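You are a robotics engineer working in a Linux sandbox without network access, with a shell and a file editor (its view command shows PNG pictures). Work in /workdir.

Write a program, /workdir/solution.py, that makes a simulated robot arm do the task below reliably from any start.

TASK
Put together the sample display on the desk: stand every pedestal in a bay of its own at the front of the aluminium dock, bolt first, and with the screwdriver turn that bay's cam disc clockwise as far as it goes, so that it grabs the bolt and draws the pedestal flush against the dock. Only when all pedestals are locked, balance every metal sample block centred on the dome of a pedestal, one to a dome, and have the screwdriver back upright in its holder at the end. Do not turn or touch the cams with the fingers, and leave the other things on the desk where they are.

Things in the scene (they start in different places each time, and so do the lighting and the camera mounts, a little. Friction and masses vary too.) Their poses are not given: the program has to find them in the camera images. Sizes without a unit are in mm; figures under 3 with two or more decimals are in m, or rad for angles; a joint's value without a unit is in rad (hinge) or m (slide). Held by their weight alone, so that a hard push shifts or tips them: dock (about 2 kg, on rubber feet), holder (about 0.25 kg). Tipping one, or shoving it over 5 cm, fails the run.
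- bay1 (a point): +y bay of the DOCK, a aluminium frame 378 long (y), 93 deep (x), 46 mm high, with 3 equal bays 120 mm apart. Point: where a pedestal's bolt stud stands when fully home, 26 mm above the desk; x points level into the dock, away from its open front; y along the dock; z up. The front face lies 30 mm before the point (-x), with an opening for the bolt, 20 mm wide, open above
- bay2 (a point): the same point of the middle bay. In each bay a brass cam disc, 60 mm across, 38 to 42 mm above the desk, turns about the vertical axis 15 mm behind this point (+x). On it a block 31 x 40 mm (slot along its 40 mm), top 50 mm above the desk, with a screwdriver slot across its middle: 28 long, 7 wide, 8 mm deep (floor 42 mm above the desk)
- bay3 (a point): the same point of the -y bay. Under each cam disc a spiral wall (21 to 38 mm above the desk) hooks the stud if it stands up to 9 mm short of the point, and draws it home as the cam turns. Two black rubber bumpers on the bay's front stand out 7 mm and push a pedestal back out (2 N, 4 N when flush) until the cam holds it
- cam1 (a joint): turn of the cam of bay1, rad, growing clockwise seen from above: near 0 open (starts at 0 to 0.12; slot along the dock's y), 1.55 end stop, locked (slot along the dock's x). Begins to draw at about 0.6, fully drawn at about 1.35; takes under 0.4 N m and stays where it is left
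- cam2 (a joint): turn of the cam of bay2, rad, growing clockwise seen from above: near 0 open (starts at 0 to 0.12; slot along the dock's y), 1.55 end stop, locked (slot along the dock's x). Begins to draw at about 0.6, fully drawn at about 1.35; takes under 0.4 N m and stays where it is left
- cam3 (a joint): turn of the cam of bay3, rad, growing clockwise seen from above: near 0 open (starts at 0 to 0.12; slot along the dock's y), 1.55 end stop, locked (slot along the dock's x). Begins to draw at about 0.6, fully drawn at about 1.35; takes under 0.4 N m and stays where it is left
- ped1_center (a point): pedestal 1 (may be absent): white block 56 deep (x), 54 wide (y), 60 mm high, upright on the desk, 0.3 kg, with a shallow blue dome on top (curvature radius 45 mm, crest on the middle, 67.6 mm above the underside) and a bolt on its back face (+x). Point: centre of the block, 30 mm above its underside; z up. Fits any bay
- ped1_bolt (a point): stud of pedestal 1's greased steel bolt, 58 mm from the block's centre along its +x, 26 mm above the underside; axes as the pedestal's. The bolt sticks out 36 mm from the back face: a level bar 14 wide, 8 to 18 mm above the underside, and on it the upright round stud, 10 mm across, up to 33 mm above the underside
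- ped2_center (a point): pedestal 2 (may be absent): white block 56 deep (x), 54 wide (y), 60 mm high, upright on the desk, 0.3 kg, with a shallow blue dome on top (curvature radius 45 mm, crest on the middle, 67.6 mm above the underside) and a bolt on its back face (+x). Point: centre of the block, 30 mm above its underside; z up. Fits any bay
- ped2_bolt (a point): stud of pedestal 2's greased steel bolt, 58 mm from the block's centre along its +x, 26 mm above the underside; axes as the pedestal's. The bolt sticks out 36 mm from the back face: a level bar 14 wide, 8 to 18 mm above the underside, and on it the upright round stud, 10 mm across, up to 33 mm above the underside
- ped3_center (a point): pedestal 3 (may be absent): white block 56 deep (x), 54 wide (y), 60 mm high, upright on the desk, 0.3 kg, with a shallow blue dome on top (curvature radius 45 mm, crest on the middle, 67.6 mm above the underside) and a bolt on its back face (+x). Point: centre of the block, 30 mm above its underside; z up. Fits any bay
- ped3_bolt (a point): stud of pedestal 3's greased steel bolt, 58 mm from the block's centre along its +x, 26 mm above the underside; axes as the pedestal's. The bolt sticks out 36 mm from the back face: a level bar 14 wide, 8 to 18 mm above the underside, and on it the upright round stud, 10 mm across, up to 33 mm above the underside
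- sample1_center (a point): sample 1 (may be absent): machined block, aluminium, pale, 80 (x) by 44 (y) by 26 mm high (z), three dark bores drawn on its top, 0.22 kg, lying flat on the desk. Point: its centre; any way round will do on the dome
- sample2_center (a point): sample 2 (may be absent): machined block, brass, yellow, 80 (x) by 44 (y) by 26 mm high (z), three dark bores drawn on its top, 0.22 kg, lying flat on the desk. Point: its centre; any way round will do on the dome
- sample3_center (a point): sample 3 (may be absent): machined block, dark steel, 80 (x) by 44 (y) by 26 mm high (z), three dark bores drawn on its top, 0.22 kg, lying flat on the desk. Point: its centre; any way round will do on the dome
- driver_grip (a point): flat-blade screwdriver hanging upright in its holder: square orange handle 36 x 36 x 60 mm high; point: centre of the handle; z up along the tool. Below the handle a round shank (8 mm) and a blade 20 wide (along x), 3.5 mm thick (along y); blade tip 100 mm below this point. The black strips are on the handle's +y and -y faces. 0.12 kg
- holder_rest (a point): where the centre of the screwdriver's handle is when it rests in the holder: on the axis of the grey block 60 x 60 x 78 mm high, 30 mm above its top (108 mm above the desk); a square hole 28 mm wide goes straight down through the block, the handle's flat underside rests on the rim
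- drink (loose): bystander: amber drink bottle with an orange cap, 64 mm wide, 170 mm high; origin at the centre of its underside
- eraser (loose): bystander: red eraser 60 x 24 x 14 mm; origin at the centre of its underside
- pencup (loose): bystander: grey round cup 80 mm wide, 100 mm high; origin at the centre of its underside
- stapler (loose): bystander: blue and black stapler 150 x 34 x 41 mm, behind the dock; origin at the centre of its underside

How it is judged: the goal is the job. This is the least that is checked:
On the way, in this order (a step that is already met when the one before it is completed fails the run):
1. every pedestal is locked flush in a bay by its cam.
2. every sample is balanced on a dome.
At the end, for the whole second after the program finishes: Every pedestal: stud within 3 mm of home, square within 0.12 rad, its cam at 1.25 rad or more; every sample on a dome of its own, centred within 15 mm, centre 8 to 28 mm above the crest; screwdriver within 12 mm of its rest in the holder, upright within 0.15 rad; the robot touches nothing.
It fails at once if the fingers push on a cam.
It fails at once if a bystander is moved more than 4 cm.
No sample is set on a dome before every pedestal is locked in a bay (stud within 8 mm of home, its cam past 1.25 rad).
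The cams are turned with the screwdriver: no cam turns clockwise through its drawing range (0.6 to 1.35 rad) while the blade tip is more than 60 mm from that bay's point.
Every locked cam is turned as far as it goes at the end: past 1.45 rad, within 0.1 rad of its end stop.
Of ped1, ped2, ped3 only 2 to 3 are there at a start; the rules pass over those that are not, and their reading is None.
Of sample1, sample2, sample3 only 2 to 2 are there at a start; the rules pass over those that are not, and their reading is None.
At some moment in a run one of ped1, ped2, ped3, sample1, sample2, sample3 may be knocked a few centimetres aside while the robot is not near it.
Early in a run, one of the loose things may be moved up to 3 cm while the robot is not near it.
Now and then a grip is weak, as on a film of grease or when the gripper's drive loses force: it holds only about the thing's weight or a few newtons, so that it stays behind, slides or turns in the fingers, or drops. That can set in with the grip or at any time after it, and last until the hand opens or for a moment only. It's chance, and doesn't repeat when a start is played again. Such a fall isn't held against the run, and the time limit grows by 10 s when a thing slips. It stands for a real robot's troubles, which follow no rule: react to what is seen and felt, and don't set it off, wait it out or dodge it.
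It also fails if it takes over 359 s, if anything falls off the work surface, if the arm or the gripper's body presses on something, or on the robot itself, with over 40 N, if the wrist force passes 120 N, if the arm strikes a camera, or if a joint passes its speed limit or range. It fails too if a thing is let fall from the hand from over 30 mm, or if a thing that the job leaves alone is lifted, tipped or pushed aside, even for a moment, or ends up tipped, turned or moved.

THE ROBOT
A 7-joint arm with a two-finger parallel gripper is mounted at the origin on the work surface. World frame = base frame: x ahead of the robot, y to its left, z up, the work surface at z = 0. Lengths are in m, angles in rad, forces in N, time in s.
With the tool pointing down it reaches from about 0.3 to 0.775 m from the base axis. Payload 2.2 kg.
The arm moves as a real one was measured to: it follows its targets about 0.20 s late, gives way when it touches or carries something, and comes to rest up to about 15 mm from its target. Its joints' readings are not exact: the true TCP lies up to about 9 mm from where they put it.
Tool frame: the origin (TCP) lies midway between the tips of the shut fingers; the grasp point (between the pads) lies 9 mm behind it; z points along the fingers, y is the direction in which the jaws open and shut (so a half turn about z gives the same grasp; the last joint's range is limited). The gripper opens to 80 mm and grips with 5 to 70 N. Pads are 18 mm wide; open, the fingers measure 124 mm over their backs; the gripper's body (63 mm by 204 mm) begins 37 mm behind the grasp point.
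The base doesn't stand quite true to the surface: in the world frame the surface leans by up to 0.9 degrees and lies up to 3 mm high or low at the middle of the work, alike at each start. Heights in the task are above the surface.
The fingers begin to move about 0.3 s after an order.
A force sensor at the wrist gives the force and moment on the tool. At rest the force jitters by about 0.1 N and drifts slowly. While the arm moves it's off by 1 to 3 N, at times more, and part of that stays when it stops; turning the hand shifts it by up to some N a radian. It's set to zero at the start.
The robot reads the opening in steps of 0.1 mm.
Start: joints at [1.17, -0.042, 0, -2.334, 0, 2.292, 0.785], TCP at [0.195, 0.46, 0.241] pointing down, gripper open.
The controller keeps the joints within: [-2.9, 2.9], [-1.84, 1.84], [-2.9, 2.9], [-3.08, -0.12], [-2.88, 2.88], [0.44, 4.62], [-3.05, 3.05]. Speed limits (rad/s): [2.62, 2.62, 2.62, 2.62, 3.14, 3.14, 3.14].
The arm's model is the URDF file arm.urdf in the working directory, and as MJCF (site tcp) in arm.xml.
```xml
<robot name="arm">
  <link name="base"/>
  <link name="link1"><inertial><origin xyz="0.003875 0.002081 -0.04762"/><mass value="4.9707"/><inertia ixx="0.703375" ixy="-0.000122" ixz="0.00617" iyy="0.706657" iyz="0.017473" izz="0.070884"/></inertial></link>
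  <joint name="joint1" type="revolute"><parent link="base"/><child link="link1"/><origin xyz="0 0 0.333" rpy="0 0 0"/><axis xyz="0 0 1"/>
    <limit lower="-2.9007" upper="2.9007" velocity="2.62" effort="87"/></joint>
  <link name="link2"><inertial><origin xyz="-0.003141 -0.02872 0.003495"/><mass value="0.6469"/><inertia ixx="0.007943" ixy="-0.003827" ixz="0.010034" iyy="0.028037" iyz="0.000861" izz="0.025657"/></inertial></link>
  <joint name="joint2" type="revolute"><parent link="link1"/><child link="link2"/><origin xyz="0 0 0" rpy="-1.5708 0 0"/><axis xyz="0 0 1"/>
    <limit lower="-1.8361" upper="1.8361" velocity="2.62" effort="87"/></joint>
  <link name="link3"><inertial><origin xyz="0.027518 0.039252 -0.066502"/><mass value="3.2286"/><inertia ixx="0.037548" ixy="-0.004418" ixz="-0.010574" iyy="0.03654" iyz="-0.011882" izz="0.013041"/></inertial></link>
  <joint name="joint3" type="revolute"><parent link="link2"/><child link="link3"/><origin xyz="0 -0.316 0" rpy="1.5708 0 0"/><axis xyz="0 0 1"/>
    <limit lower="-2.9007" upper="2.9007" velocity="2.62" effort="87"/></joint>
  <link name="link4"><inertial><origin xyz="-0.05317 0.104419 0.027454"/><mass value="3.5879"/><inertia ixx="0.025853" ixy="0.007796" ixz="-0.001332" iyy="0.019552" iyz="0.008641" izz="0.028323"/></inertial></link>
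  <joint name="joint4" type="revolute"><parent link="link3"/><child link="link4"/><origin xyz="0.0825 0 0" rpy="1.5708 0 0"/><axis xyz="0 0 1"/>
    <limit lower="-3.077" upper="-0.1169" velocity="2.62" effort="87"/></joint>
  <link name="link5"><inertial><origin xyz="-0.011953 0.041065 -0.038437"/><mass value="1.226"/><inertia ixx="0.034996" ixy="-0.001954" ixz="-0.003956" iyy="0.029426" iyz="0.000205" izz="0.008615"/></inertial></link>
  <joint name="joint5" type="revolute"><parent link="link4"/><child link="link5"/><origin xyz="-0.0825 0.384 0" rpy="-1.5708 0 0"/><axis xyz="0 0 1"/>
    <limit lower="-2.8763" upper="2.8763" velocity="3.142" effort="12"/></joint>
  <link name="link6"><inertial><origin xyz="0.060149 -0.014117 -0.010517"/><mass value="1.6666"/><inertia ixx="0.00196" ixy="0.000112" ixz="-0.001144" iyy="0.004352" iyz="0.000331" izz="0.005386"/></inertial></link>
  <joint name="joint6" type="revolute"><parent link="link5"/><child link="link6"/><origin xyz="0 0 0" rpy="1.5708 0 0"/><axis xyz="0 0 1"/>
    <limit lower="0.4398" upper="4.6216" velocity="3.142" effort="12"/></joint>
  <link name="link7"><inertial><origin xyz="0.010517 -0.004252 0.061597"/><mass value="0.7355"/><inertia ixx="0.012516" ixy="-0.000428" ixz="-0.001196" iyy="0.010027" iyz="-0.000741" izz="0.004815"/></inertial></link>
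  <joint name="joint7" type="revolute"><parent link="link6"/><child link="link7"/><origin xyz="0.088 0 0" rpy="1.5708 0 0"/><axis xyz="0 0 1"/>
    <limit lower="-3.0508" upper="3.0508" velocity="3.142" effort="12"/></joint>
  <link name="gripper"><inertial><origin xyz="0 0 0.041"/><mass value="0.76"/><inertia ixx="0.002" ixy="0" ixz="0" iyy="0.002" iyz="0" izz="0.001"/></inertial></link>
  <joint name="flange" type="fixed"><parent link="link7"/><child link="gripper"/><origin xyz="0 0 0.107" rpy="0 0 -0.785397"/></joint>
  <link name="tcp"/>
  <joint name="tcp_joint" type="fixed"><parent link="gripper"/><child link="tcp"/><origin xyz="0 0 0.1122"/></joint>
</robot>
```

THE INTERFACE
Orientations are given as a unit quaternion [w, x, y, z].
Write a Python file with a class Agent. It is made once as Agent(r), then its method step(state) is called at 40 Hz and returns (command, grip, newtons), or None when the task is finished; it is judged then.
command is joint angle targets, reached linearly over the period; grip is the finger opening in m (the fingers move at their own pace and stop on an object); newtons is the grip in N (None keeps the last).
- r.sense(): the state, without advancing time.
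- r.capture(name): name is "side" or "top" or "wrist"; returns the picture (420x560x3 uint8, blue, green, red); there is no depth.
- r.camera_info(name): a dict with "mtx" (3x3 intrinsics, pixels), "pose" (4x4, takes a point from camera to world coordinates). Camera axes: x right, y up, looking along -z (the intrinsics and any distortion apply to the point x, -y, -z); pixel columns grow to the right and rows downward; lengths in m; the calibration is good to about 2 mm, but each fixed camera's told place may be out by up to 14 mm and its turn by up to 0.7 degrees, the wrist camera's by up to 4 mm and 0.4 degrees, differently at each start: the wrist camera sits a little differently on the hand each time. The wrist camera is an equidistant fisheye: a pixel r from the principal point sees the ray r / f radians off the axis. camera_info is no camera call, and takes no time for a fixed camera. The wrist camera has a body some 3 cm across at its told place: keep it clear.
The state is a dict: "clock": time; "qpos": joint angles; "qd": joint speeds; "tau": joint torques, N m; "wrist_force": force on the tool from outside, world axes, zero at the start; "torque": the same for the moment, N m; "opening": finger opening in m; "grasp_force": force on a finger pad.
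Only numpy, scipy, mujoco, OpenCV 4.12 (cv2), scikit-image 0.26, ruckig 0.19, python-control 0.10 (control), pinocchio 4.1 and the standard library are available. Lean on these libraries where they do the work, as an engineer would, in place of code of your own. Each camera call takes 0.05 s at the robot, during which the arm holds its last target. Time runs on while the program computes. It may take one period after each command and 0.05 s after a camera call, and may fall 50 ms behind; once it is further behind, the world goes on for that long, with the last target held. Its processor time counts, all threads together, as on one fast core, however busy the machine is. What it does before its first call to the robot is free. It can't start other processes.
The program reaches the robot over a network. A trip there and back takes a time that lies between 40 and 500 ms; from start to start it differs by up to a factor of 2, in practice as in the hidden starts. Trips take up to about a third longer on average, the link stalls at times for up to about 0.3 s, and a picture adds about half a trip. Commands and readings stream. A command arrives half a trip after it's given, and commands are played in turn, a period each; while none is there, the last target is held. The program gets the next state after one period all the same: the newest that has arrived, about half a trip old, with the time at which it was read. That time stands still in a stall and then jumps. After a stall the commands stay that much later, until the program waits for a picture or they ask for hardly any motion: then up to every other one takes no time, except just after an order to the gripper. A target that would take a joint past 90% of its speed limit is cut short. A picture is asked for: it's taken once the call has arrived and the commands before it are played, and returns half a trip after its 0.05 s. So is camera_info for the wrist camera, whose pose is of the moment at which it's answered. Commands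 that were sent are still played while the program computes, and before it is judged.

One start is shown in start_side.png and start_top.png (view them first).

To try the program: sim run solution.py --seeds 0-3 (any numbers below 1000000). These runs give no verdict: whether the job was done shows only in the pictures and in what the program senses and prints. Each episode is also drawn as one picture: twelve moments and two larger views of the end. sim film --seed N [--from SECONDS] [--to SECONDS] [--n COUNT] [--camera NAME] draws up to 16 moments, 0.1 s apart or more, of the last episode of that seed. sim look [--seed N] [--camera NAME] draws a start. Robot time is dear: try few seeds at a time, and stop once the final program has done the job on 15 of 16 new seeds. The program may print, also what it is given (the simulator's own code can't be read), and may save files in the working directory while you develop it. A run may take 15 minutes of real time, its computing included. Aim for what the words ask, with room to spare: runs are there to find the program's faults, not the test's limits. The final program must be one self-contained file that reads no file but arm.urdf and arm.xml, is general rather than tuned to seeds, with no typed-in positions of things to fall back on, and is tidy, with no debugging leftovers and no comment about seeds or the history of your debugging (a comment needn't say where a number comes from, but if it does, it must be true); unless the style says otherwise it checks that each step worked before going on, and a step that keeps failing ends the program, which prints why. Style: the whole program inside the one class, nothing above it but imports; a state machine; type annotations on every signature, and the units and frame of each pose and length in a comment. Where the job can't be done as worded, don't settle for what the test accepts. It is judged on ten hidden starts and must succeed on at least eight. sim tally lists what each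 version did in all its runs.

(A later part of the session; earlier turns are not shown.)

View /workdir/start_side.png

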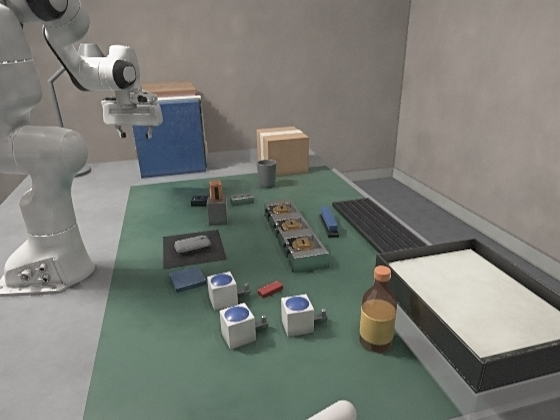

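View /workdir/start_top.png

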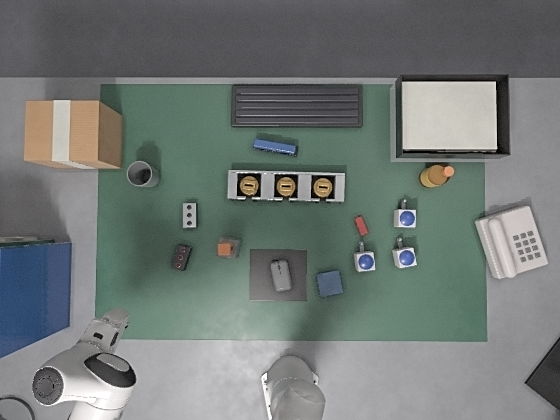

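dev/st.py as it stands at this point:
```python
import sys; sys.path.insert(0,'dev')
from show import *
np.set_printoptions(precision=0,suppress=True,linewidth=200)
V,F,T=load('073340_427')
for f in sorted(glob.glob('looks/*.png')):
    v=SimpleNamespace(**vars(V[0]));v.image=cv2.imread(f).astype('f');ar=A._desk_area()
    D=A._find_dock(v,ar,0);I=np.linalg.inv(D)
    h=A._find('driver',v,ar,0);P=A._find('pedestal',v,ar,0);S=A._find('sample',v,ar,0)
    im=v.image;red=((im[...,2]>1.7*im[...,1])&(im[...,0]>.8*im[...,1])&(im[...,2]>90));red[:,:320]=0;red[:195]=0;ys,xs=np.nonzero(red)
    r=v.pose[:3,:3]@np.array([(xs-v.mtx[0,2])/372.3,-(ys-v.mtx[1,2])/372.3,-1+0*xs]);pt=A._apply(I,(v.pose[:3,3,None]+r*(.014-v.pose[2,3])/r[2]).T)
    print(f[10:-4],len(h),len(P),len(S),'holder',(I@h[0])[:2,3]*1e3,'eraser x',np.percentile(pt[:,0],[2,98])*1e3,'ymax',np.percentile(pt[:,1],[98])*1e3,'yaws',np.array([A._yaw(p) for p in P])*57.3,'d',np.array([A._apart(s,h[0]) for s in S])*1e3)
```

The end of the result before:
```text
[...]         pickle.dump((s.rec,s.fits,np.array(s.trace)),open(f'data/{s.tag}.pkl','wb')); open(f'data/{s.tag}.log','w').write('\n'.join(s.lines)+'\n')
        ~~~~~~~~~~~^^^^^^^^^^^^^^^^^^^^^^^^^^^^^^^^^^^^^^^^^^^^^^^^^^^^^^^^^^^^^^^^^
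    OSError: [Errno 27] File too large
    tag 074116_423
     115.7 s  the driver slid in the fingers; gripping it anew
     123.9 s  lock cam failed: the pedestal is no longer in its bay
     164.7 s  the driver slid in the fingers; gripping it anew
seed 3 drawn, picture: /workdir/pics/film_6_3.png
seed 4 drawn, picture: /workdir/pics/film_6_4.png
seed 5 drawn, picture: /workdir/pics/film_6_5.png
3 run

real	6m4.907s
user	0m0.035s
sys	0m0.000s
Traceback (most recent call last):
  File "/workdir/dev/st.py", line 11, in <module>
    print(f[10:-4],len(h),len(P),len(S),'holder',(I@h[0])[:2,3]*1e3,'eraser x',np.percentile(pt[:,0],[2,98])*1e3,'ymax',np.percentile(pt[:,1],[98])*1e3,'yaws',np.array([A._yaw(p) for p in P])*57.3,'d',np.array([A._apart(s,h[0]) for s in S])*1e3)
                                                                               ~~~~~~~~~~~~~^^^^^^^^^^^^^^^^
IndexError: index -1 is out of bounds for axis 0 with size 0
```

```bash
cd /workdir; ls -la data; sed -i "s/    print(f\[10:-4\],len(h)/    if not len(pt): pt=np.zeros((1,3))\n    print(f[10:-4],len(h)/" dev/st.py; python dev/st.py > o2.txt & cat data/074116_426.log; grep -E "closed|grip|blade|touch|turned|ped \[|sample \[|s  " data/074116_444.log; wait; cat o2.txt
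```

```text
total 237824
drwxr-xr-x 2 agent agent     4096 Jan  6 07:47 .
drwxr-xr-x 9 agent agent     4096 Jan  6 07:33 ..
-rw-r--r-- 1 agent agent    11515 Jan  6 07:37 073340_427.log
-rw-r--r-- 1 agent agent 57805547 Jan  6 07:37 073340_427.pkl
-rw-r--r-- 1 agent agent 67108864 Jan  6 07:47 074116_423.pkl
-rw-r--r-- 1 agent agent     6975 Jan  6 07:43 074116_426.log
-rw-r--r-- 1 agent agent 39724268 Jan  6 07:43 074116_426.pkl
-rw-r--r-- 1 agent agent    11846 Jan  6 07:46 074116_444.log
-rw-r--r-- 1 agent agent 65390866 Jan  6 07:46 074116_444.pkl
-rw-r--r-- 1 agent agent 13453468 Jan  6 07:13 p1.pkl
   0.1 s  calibrate
      8.4 [v3] mount [-0.306  0.068  0.001] [ 0.037 -0.028 -0.001]
      8.4 [v3] things {'pedestal': [array([ 368. , -238. ,    7.9,    0. ,    0. ,   28.6]), array([ 408. , -392. ,    7.9,    0. ,    0. ,    0. ]), array([ 542. , -390. ,    7.9,    0. ,    0. ,  -21.5])], 'sample': [array([534. , 332. ,   7.9,   0. ,   0. ,  -8.6]), array([400. , 316. ,   7.9,   0. ,   0. ,  -8.6])]} {'cap': array([ 668. , -470. ,    7.9,    0. ,    0. ,    0. ]), 'cup': array([666. , 468. ,   7.9,   0. ,   0. ,   0. ])}
   8.4 s  fetch pedestal
     13.8 [v5] locate pedestal [ 368.  -238.     7.9    0.     0.    28.6] [ 366.3 -235.7    8.4   -0.     0.    24.6] 0.978
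     15.8 [v6] grasp pedestal [ 366.2 -234.9    7.8   -0.    -0.1   24. ] 0.623 [-0.  0. 30.  0.  0.  0.]
     19.0 [v7] closed 0.054 [  0.3   0.  -30.1   0.    0.    0. ] [ -0.   -0.2 -31.7  -0.   -0.    0.6] 0.833
     20.3 [v8] grip [ -0.5  -0.2 -31.6  -0.    0.4   0.7] 0.922 0.348
  20.3 s  seat pedestal
     24.8 [v9] grip [ -0.3  -0.3 -31.7  -0.    0.3   0.9] 0.867 0.32
     24.8 [v9] dock [582.  -27.2   8.4   0.2  -0.3   0. ] 0.897
     25.4 [v9] align (array([-0.1,  0.1, -0.4,  0. ]), 0)
     28.3 [v9] touch the desk in front of the bay True [ 0.713 -0.088 -2.313 -0.352] [-0.63  -0.374  2.087  0.035  0.057  0.009]
     29.2 [v10] grip [ -0.3  -0.4 -31.4   0.    0.4   1.1] 0.878 0.277
     29.2 [v10] dock [581.7 -27.    8.5   0.1  -0.2   0. ] 0.838
  32.5 s  inspect
     35.0 [v11] dock [584.  -28.5   8.3  -0.1  -0.2  -0. ] 0.996
     35.0 [v11] slot [-0.1 -0.  -0.  -0.  -0.  -4.5] 1.0
     35.0 [v11] ped [-7.129 -1.327 -0.015] 0.01 0.97
     35.0 [v11] slot [-0.2  0.  -0.  -0.  -0.  -5.2] 1.0
     35.0 [v11] slot [-0.   0.  -0.   0.  -0.  -5.8] 1.0
  35.0 s  fetch pedestal
     37.7 [v13] locate pedestal [ 542.  -390.     7.9    0.     0.   -21.5] [ 537.6 -388.1    8.5   -0.     0.   -21. ] 1.0
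     39.5 [v14] grasp pedestal [ 537.9 -387.8    8.4   -0.1    0.   -21.1] 0.669 [ 0.  0. 30.  0.  0.  0.]
     42.7 [v15] closed 0.054 [  0.9  -0.  -30.3   0.    0.    0. ] [  0.5  -0.4 -31.7  -0.   -0.1   0.5] 0.856
     43.9 [v16] grip [ -0.1  -0.4 -31.9  -0.1   0.3   0.6] 0.856 0.583
  43.9 s  seat pedestal
     47.7 [v17] grip [ -0.2  -0.3 -32.2  -0.1   0.2   0.5] 0.856 0.865
     47.7 [v17] dock [583.9 -28.3   8.2  -0.1  -0.4   0.1] 0.946
     49.0 [v17] align (array([-0.3,  0.4,  0.2,  0.1]), 1)
     51.7 [v17] touch the desk in front of the bay True [ 0.108 -0.313 -1.646 -0.782] [-0.823 -0.104  3.388  0.091  0.204  0.009]
     52.7 [v18] grip [ -0.1  -0.4 -31.7  -0.    0.3   0.9] 0.9 0.534
     52.7 [v18] dock [583.7 -27.9   8.6   0.1  -0.3   0. ] 0.961
  55.9 s  inspect
     58.3 [v19] dock [584.1 -28.6   8.3  -0.1  -0.3  -0. ] 0.992
     58.3 [v19] slot [-0.1 -0.1 -0.   0.  -0.  -4.7] 1.0
     58.3 [v19] ped [-7.166 -1.387 -0.008] 0.007 0.99
     58.3 [v19] slot [-0.3  0.  -0.  -0.  -0.  -5.1] 1.0
     58.3 [v19] ped [-6.861 -2.314  0.027] 0.001 1.0
     58.3 [v19] slot [-0.  -0.   0.   0.  -0.  -5.4] 1.0
  58.3 s  fetch pedestal
     61.2 [v21] locate pedestal [ 408.  -392.     7.9    0.     0.     0. ] [ 403.7 -388.6    8.6   -0.1    0.    -0.6] 0.978
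     63.0 [v22] grasp pedestal [ 403.8 -388.     8.3   -0.1    0.1   -0.9] 0.748 [ 0. -0. 30.  0.  0.  0.]
     66.2 [v23] closed 0.054 [  0.4  -0.  -30.1   0.    0.    0. ] [ -0.1  -0.2 -31.9  -0.   -0.1   0.4] 0.844
     67.4 [v24] grip [ -0.6  -0.2 -32.1  -0.1   0.2   0.5] 0.822 0.582
  67.4 s  seat pedestal
     71.0 [v25] grip [ -0.6  -0.2 -32.3  -0.1   0.2   0.6] 0.756 0.693
     71.0 [v25] dock [585.6 -29.6   7.7  -0.4  -0.4   0.1] 0.945
     74.5 [v25] align (array([ 0. ,  0.9, -0.2,  0.2]), 5)
     77.4 [v25] touch the desk in front of the bay True [ 0.526 -0.617 -2.632 -0.171] [-0.376  0.098  2.124  0.082  0.058  0.014]
     78.4 [v26] grip [ -0.5  -0.3 -31.8  -0.    0.3   0.9] 0.789 0.456
     78.4 [v26] dock [585.7 -29.2   7.9  -0.4  -0.4  -0.1] 0.881
  81.8 s  inspect
     84.6 [v27] dock [584.1 -28.5   8.2  -0.2  -0.3  -0. ] 0.996
     84.6 [v27] slot [-0.1 -0.  -0.  -0.  -0.  -4.4] 1.0
     84.6 [v27] ped [-7.249 -1.358 -0.006] 0.006 0.97
     84.6 [v27] slot [-0.1 -0.  -0.   0.  -0.  -4.9] 1.0
     84.6 [v27] ped [-6.801 -2.538  0.026] -0.001 1.0
     84.6 [v27] slot [ 0.  -0.   0.   0.  -0.  -5.5] 1.0
     84.6 [v27] ped [-6.915 -2.338  0.046] 0.002 0.95
  84.6 s  fetch driver
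     87.2 [v29] locate driver [432.  180.    7.9   0.    0.    7.2] [431.9 182.7   9.1  -0.    0.    6.8] 1.0
     87.2 [v29] holder [431.3 182.9   7.7   0.   -0.   -8.1] 0.9
     89.6 [v31] grasp driver [431.8 183.1   7.2   0.    0.    6.8] 0.942 [  0.   0. 100.   0.   0.   0.]
     93.0 [v32] closed 0.036 [  0.4  -0.  -99.9   0.    0.    0. ] [  0.1  -0.4 -97.7   0.   -0.2   0.2] 0.875
     94.4 [v33] grip [ -0.3  -0.3 -98.9  -0.   -0.3   0.3] 1.0 1.362
  95.0 s  lock cam
     99.2 [v34] grip [ -0.3  -0.2 -99.2   0.   -0.4   0.3] 0.854 1.686
     99.2 [v34] regrip [ -11.8   -0.1 -105.     0.     5.     0.2] 0.979 9.804
  99.2 s  the driver has slipped in the fingers
  99.2 s  lock cam failed: the driver hangs askew
 100.2 s  recover
 100.2 s  return driver
    103.3 [v35] grip [ -11.5   -0.1 -103.8    0.1    5.1    0.2] 0.792 1.227
    103.3 [v35] holder [432.1 183.5   7.3   0.   -0.   -8.1] 1.0
    104.8 [v35] align (array([ 0.6,  0.5, -0.5,  0. ]), 1)
    105.6 [v35] touch the holder's rim True [ 0.216 -0.074 64.576 -0.699] [-0.054  0.065  6.085 -0.008  0.32  -0.002]
 105.6 s  return driver failed: the driver missed the holder's rim by 65 mm
 106.4 s  recover
 106.4 s  return driver
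    107.7 [v36] grip [ -11.6   -0.1 -104.     0.1    5.1    0.2] 0.812 1.04
    107.7 [v36] holder [432.1 183.6   7.5   0.   -0.   -8.1] 1.0
    108.5 [v36] align (array([-0.1,  0.2,  0.7, -0. ]), 0)
    109.5 [v36] touch the holder's rim True [ 0.95   0.272 64.397  0.471] [-0.864  0.057  6.525 -0.002  0.283 -0.033]
 109.5 s  return driver failed: the driver missed the holder's rim by 64 mm
 110.4 s  recover
 110.4 s  return driver
    111.7 [v37] grip [ -11.6   -0.1 -104.     0.1    5.1    0.2] 0.833 1.04
    111.7 [v37] holder [432.3 183.5   7.6   0.   -0.   -8.2] 1.0
    112.4 [v37] align (array([-0.3, -0.1,  0.5, -0.1]), 0)
    113.3 [v37] touch the holder's rim True [ 0.758  0.316 64.242  1.236] [-0.57   0.091  6.861 -0.003  0.296  0.001]
 113.3 s  return driver failed: the driver missed the holder's rim by 64 mm
 114.1 s  recover
 114.1 s  return driver
    115.5 [v38] grip [ -11.6   -0.1 -103.9    0.1    5.1    0.2] 0.812 1.151
    115.5 [v38] holder [431.9 183.7   7.3   0.   -0.   -8.1] 1.0
    116.3 [v38] align (array([-0.4,  0. ,  0.5, -0.1]), 0)
    117.1 [v38] touch the holder's rim True [ 0.748  0.202 64.562  0.876] [-0.968 -0.727  4.98  -0.105  0.255  0.008]
 117.1 s  return driver failed: the driver missed the holder's rim by 65 mm
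Giving up: 'return driver' failed 4 times, last because the driver missed the holder's rim by 65 mm.
   0.1 s  calibrate
   8.8 s  fetch pedestal
     18.7 [v7] closed 0.054 [  0.1  -0.  -30.6   0.    0.    0. ] [ -0.4  -0.3 -31.6  -0.   -0.1   0.3] 0.8
     20.0 [v8] grip [ -1.3  -0.2 -32.4  -0.    0.2   0.4] 0.933 1.18
  20.0 s  seat pedestal
     23.9 [v9] grip [ -1.   -0.2 -31.9  -0.    0.3   0.4] 0.9 0.655
     27.4 [v9] touch the desk in front of the bay True [ 0.16  -0.247 -1.563  1.975] [-0.434 -0.163  2.021  0.001  0.095  0.006]
     28.5 [v10] grip [ -1.1  -0.3 -31.9  -0.    0.3   0.4] 0.956 0.715
  32.2 s  inspect
     35.1 [v11] ped [-7.239 -3.198  0.023] 0.003 0.99
  35.1 s  fetch pedestal
     44.2 [v15] closed 0.054 [  0.5  -0.  -30.2   0.    0.    0. ] [  0.2  -0.3 -32.   -0.   -0.    0.3] 0.789
     45.5 [v16] grip [ -0.8  -0.1 -32.4  -0.1   0.4   0.2] 0.867 0.994
  45.5 s  seat pedestal
     49.4 [v17] grip [  0.1  -0.3 -31.8  -0.1   0.1   0.3] 0.733 0.187
     54.4 [v17] touch the desk in front of the bay True [ 0.161 -1.993 -2.091 -2.007] [-0.716 -0.292  2.165  0.048  0.101  0.009]
     55.5 [v18] grip [ -0.5  -0.2 -31.6  -0.1   0.5   0.4] 0.933 0.475
  59.2 s  inspect
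     61.6 [v19] ped [-7.362 -3.202  0.016] 0.001 0.97
     61.6 [v19] ped [-7.605 -2.79  -0.028] 0.003 1.0
  61.6 s  fetch pedestal
     69.8 [v23] closed 0.054 [  0.3  -0.  -30.6   0.    0.    0. ] [  0.1  -0.2 -31.4  -0.    0.    0. ] 0.844
     71.3 [v24] grip [ -0.3  -0.1 -31.3  -0.1   0.4   0. ] 0.933 0.347
  71.3 s  seat pedestal
     74.8 [v25] grip [ -0.1  -0.1 -30.8  -0.1   0.5  -0.1] 0.878 0.287
     81.3 [v25] touch the desk in front of the bay True [-0.859 -0.222 -1.218 -0.385] [-0.903  0.145  3.407  0.121  0.137  0.006]
     82.4 [v26] grip [ -0.3  -0.2 -31.2  -0.1   0.4   0.1] 0.933 0.266
  85.9 s  inspect
     88.4 [v27] ped [-7.555 -3.189 -0.02 ] 0.001 0.99
     88.4 [v27] ped [-7.637 -2.93  -0.033] 0.001 0.99
     88.4 [v27] ped [-7.702 -2.2   -0.011] 0.013 1.0
  88.4 s  fetch driver
     97.1 [v32] closed 0.036 [   0.2   -0.  -100.     0.     0.     0. ] [ -0.1  -0.3 -98.5   0.   -0.2   0.2] 1.0
     98.5 [v33] grip [  -0.3   -0.2 -102.9    0.    -0.3    0.3] 1.0 4.37
     98.5 [v33] regrip [  -3.1   -0.1 -104.6    0.     0.9    0.2] 1.0 6.466
  98.5 s  the driver slid in the fingers; gripping it anew
    102.0 [v34] closed 0.036 [ -0.1  -0.3 -98.5   0.   -0.2   0.2] [ -0.1  -0.1 -98.8   0.   -0.2   0.2] 1.0
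    103.4 [v35] grip [ -0.1  -0.1 -98.8   0.   -0.2   0.2] 1.0 0.069
 104.0 s  lock cam
    107.4 [v36] grip [ -0.2   0.1 -99.3  -0.   -0.2   0.2] 0.875 0.602
    107.4 [v36] blade [ -0.1   0.3 -98.8   0.1  -0.2   0.2] 0.875
    107.4 [v36] ped [-7.735 -2.146 -0.04 ] 0.014 0.99
    111.3 [v36] touch the floor of the slot True [ 0.362 -0.355 -0.177 -0.738] [-0.427  0.369  2.501  0.055  0.142  0.005]
    117.3 [v36] turned True 1.853 [ 0.19   1.286  0.517  0.299 -0.07   0.42 ]
    120.0 [v37] grip [  0.1   0.3 -98.9   0.2  -0.2   0.2] 0.5 0.304
    120.0 [v37] regrip [  1.2   0.3 -98.5   0.2  -0.8   0.2] 0.5 0.599
    121.5 [v38] grip [  0.2   0.3 -98.4   0.2  -0.1   0.2] 0.562 0.544
    121.5 [v38] blade [  0.1   0.1 -98.9   0.1  -0.2   0.2] 0.667
 121.5 s  lock cam
    124.3 [v39] grip [ -0.1   0.2 -99.    0.1  -0.2   0.2] 0.938 0.236
    124.3 [v39] blade [  0.    0.3 -98.9   0.1  -0.2   0.2] 0.938
    124.3 [v39] ped [-7.469 -2.624 -0.071] 0.0 0.94
    130.6 [v39] touch the floor of the slot True [-1.52  -0.322 -0.402 -0.59 ] [-0.173  0.112  2.106  0.007  0.126  0.002]
    136.6 [v39] turned True 1.86 [ 0.742  1.603  0.09   0.337 -0.284  0.426]
    139.3 [v40] grip [  0.2   0.1 -98.3   0.2  -0.1   0.1] 0.75 0.721
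    141.5 [v41] grip [  0.2   0.2 -98.2   0.2  -0.1   0.1] 0.646 0.722
    141.5 [v41] blade [  0.    0.2 -98.9   0.1  -0.2   0.2] 0.698
 141.5 s  lock cam
    144.1 [v42] grip [ -0.1   0.4 -99.    0.1  -0.2   0.2] 0.958 0.258
    144.1 [v42] blade [  0.    0.3 -98.9   0.1  -0.2   0.2] 0.927
    144.1 [v42] ped [-7.111 -2.054 -0.07 ] 0.014 0.93
    148.2 [v42] touch the floor of the slot True [-0.756 -0.255 -0.365  0.094] [-0.545 -0.068  2.139 -0.014  0.11  -0.003]
    154.3 [v42] turned True 1.861 [ 0.708  1.763 -0.366  0.429 -0.268  0.423]
    157.0 [v43] grip [ -0.   -0.  -98.9   0.1  -0.2   0.1] 0.75 0.394
    158.3 [v44] grip [  0.    0.1 -98.7   0.2  -0.2   0.1] 0.667 0.339
    158.3 [v44] blade [  0.    0.2 -98.9   0.2  -0.2   0.2] 0.729
 158.3 s  lock cam
 158.3 s  return driver
    161.0 [v45] grip [ -0.1   0.1 -98.7   0.2  -0.2   0.2] 1.0 0.138
    166.5 [v45] touch the holder's rim True [ 0.438  0.185 -1.193 -1.781] [-0.954 -0.919  3.961 -0.146  0.302  0.003]
 168.8 s  inspect
    170.9 [v47] ped [-0.19   2.371 -0.064] 0.002 0.95
    170.9 [v47] ped [-0.048  2.392 -0.071] -0.0 0.92
    170.9 [v47] ped [-0.117  3.147 -0.059] 0.009 0.99
 170.9 s  fetch sample
    174.4 [v49] locate sample [538.  434.    3.3   0.    0.    8.6] [534.5 438.7   1.7   0.    0.    6.4] 0.918
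    178.8 [v50] grasp sample [534.8 438.8   3.4   0.   -0.1   6.6] 0.694 [  0.   0.   8.   0.  -0. 180.]
    182.1 [v51] closed 0.044 [-0.4  0.  -8.4  0.   0.   0. ] [-0.1 -0.1 -7.8  0.   0.1 -0. ] 0.937
    183.4 [v52] grip [ 0.4 -0.4 -7.1  0.   0.2 -0.1] 0.975 0.962
 183.4 s  balance sample
    188.4 [v53] grip [-0.8  0.3 -8.6  0.  -0.1  0.1] 0.938 1.136
    194.2 [v53] touch the dome True [-0.214  0.327 -1.07   2.611] [-0.201  0.186  1.49   0.006  0.092 -0.006]
 195.5 s  inspect
    197.7 [v54] ped [-0.17   2.435 -0.057] 0.002 0.99
    197.7 [v54] ped [ 0.025  2.601 -0.07 ] 0.003 0.96
    197.7 [v54] sample [ 0.4  0.3 -1.3  1.1  0.3 -0.2] 0.993
 197.7 s  fetch sample
    201.6 [v56] locate sample [414.  342.    3.3   0.    0.    2.9] [409.5 346.9   1.1  -0.    0.   -0.6] 0.881
    203.9 [v57] grasp sample [409.5 347.1   2.8  -0.1  -0.1  -0.2] 0.836 [0. 0. 8. 0. 0. 0.]
    207.1 [v58] closed 0.044 [-0.2  0.  -8.6  0.   0.   0. ] [-0.3  0.5 -8.5 -0.  -0.   0.1] 0.725
    208.5 [v59] grip [-0.6  0.5 -8.6 -0.   0.   0.1] 0.713 0.318
 208.5 s  balance sample
    212.9 [v60] grip [-1.3  0.2 -8.1 -0.  -0.2 -0.1] 0.821 1.238
    216.3 [v60] touch the dome True [-0.399 -0.005 -1.412 -0.106] [-0.313  0.24   1.226  0.004  0.092 -0.006]
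 217.5 s  inspect
    219.5 [v61] ped [-0.079  2.49  -0.049] 0.006 0.95
    219.5 [v61] sample [ 1.5 -1.2  0.6  0.5 -1.5  0. ] 0.948
    219.5 [v61] sample [ 0.4  0.3 -1.3  1.   0.2 -0.1] 0.985
 219.5 s  confirm
    222.8 [v62] ped [ 0.012  2.44  -0.031] 0.006 0.97
    222.8 [v62] sample [ 1.3 -1.5  0.5  0.2 -1.4  0.1] 0.948
    222.8 [v62] sample [ 0.4  0.4 -1.3  1.2  0.1 -0.1] 0.993
 222.8 s  done
0 1 2 2 holder [-223.  192.] eraser x [-96. -59.] ymax [-218.] yaws [  7. -29.] d [181. 121.]
1 1 2 2 holder [-156.  195.] eraser x [-153. -112.] ymax [-239.] yaws [ 0. -7.] d [239. 148.]
100 1 2 2 holder [-225.  139.] eraser x [-102.  -65.] ymax [-242.] yaws [21.  7.] d [199. 280.]
101 1 2 2 holder [-227.  220.] eraser x [-148. -108.] ymax [-210.] yaws [ 7. -7.] d [284. 140.]
102 1 3 2 holder [-198.  159.] eraser x [0. 0.] ymax [0.] yaws [29.  7. -7.] d [280. 175.]
103 1 2 2 holder [-188.  223.] eraser x [-135.  -88.] ymax [-191.] yaws [  7. -21.] d [269. 142.]
104 1 3 2 holder [-227.  159.] eraser x [-108.  -74.] ymax [-249.] yaws [ 0.  0. -7.] d [148. 182.]
105 1 2 2 holder [-205.  173.] eraser x [-132.  -86.] ymax [-257.] yaws [ 0. 14.] d [173. 147.]
106 1 2 2 holder [-233.  256.] eraser x [-141. -101.] ymax [-186.] yaws [-21. -14.] d [155.  95.]
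107 1 3 2 holder [-217.  206.] eraser x [-138.  -98.] ymax [-210.] yaws [ 29. -14.  29.] d [267. 207.]
108 1 3 2 holder [-249.  167.] eraser x [-132.  -87.] ymax [-237.] yaws [  0. -21.  21.] d [299. 216.]
109 1 3 2 holder [-217.  153.] eraser x [-111.  -72.] ymax [-248.] yaws [ 0.  0. 14.] d [216. 161.]
110 1 2 2 holder [-231.  198.] eraser x [-142. -109.] ymax [-221.] yaws [  7. -14.] d [289. 193.]
111 1 2 2 holder [-187.  211.] eraser x [-110.  -70.] ymax [-185.] yaws [29. 14.] d [178. 218.]
112 1 3 2 holder [-188.  140.] eraser x [-69. -24.] ymax [-251.] yaws [ 14. -14.   0.] d [136. 270.]
113 1 3 2 holder [-161.  225.] eraser x [-104.  -65.] ymax [-192.] yaws [  7. -21.   7.] d [179. 158.]
114 1 3 2 holder [-216.  224.] eraser x [-149. -102.] ymax [-188.] yaws [-29.   0.  29.] d [271. 194.]
115 1 3 2 holder [-222.  208.] eraser x [-158. -111.] ymax [-217.] yaws [ -7.   7. -21.] d [281. 146.]
116 1 2 2 holder [-138.  207.] eraser x [-135.  -99.] ymax [-241.] yaws [-21.   7.] d [249. 139.]
117 1 2 2 holder [-253.  201.] eraser x [-132.  -91.] ymax [-199.] yaws [-7. 14.] d [287. 212.]
118 1 3 2 holder [-214.  149.] eraser x [-119.  -76.] ymax [-262.] yaws [ 7. 14. 29.] d [250. 161.]
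119 1 2 2 holder [-234.  140.] eraser x [-120.  -80.] ymax [-255.] yaws [-7. 21.] d [163. 293.]
120 1 3 2 holder [-216.  218.] eraser x [-141. -101.] ymax [-174.] yaws [-7. -7.  0.] d [213. 298.]
121 1 2 2 holder [-180.  205.] eraser x [-132.  -89.] ymax [-202.] yaws [-7.  7.] d [167. 262.]
122 1 2 2 holder [-235.  193.] eraser x [-118.  -77.] ymax [-202.] yaws [  0. -21.] d [197. 152.]
123 1 3 2 holder [-212.  198.] eraser x [-113.  -68.] ymax [-191.] yaws [-14.   7. -14.] d [143. 287.]
124 1 2 3 holder [-203.  215.] eraser x [-144. -115.] ymax [-231.] yaws [  0. -21.] d [248. 164.   2.]
125 1 2 2 holder [-228.  196.] eraser x [-118.  -77.] ymax [-230.] yaws [14. 21.] d [116. 259.]
126 1 3 2 holder [-136.  212.] eraser x [-132.  -87.] ymax [-234.] yaws [-21.  29. -14.] d [166. 256.]
127 1 3 2 holder [-132.  255.] eraser x [-124.  -80.] ymax [-185.] yaws [-14.  14. -21.] d [164. 243.]
128 1 2 2 holder [-188.  181.] eraser x [-123.  -82.] ymax [-214.] yaws [ 21. -14.] d [180. 184.]
129 1 2 2 holder [-192.  244.] eraser x [-136.  -95.] ymax [-184.] yaws [29. 14.] d [205. 285.]
130 1 2 2 holder [-211.  223.] eraser x [-111.  -69.] ymax [-188.] yaws [14. -7.] d [263. 122.]
131 1 3 2 holder [-211.  147.] eraser x [-103.  -62.] ymax [-236.] yaws [  0.   7. -29.] d [152. 204.]
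132 1 3 2 holder [-165.  178.] eraser x [-133.  -89.] ymax [-233.] yaws [ 29. -14.  29.] d [210. 172.]
133 1 3 2 holder [-204.  198.] eraser x [-148. -105.] ymax [-218.] yaws [ 7. 21.  0.] d [181. 256.]
134 1 2 2 holder [-214.  230.] eraser x [-160. -123.] ymax [-209.] yaws [ 7. -7.] d [123. 172.]
135 1 3 2 holder [-177.  250.] eraser x [-155. -108.] ymax [-187.] yaws [ -7.   7. -21.] d [137. 265.]
136 1 3 2 holder [-190.  220.] eraser x [-96. -53.] ymax [-190.] yaws [  7. -14. -21.] d [273. 168.]
137 1 3 2 holder [-193.  199.] eraser x [-144. -104.] ymax [-197.] yaws [ 0. -7. 14.] d [172. 184.]
138 1 3 2 holder [-196.  192.] eraser x [-153. -109.] ymax [-225.] yaws [-14. -21. -14.] d [151. 196.]
139 1 2 2 holder [-185.  145.] eraser x [-88. -48.] ymax [-231.] yaws [-14. -14.] d [288. 194.]
2 1 2 2 holder [-187.  197.] eraser x [-83. -40.] ymax [-209.] yaws [-29. -21.] d [136. 247.]
3 1 3 2 holder [-149.  209.] eraser x [-104.  -58.] ymax [-196.] yaws [ 21.  -7. -21.] d [181. 135.]
4 1 3 2 holder [-231.  160.] eraser x [-114.  -77.] ymax [-233.] yaws [ -7.   0. -21.] d [272. 156.]
5 1 3 2 holder [-227.  144.] eraser x [-118.  -77.] ymax [-249.] yaws [ 21. -21. -14.] d [161. 196.]
6 1 3 2 holder [-210.  209.] eraser x [-114.  -78.] ymax [-214.] yaws [-7. 14. 21.] d [144. 191.]
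7 1 3 2 holder [-233.  150.] eraser x [-113.  -68.] ymax [-255.] yaws [ 14.   0. -14.] d [281. 191.]
```

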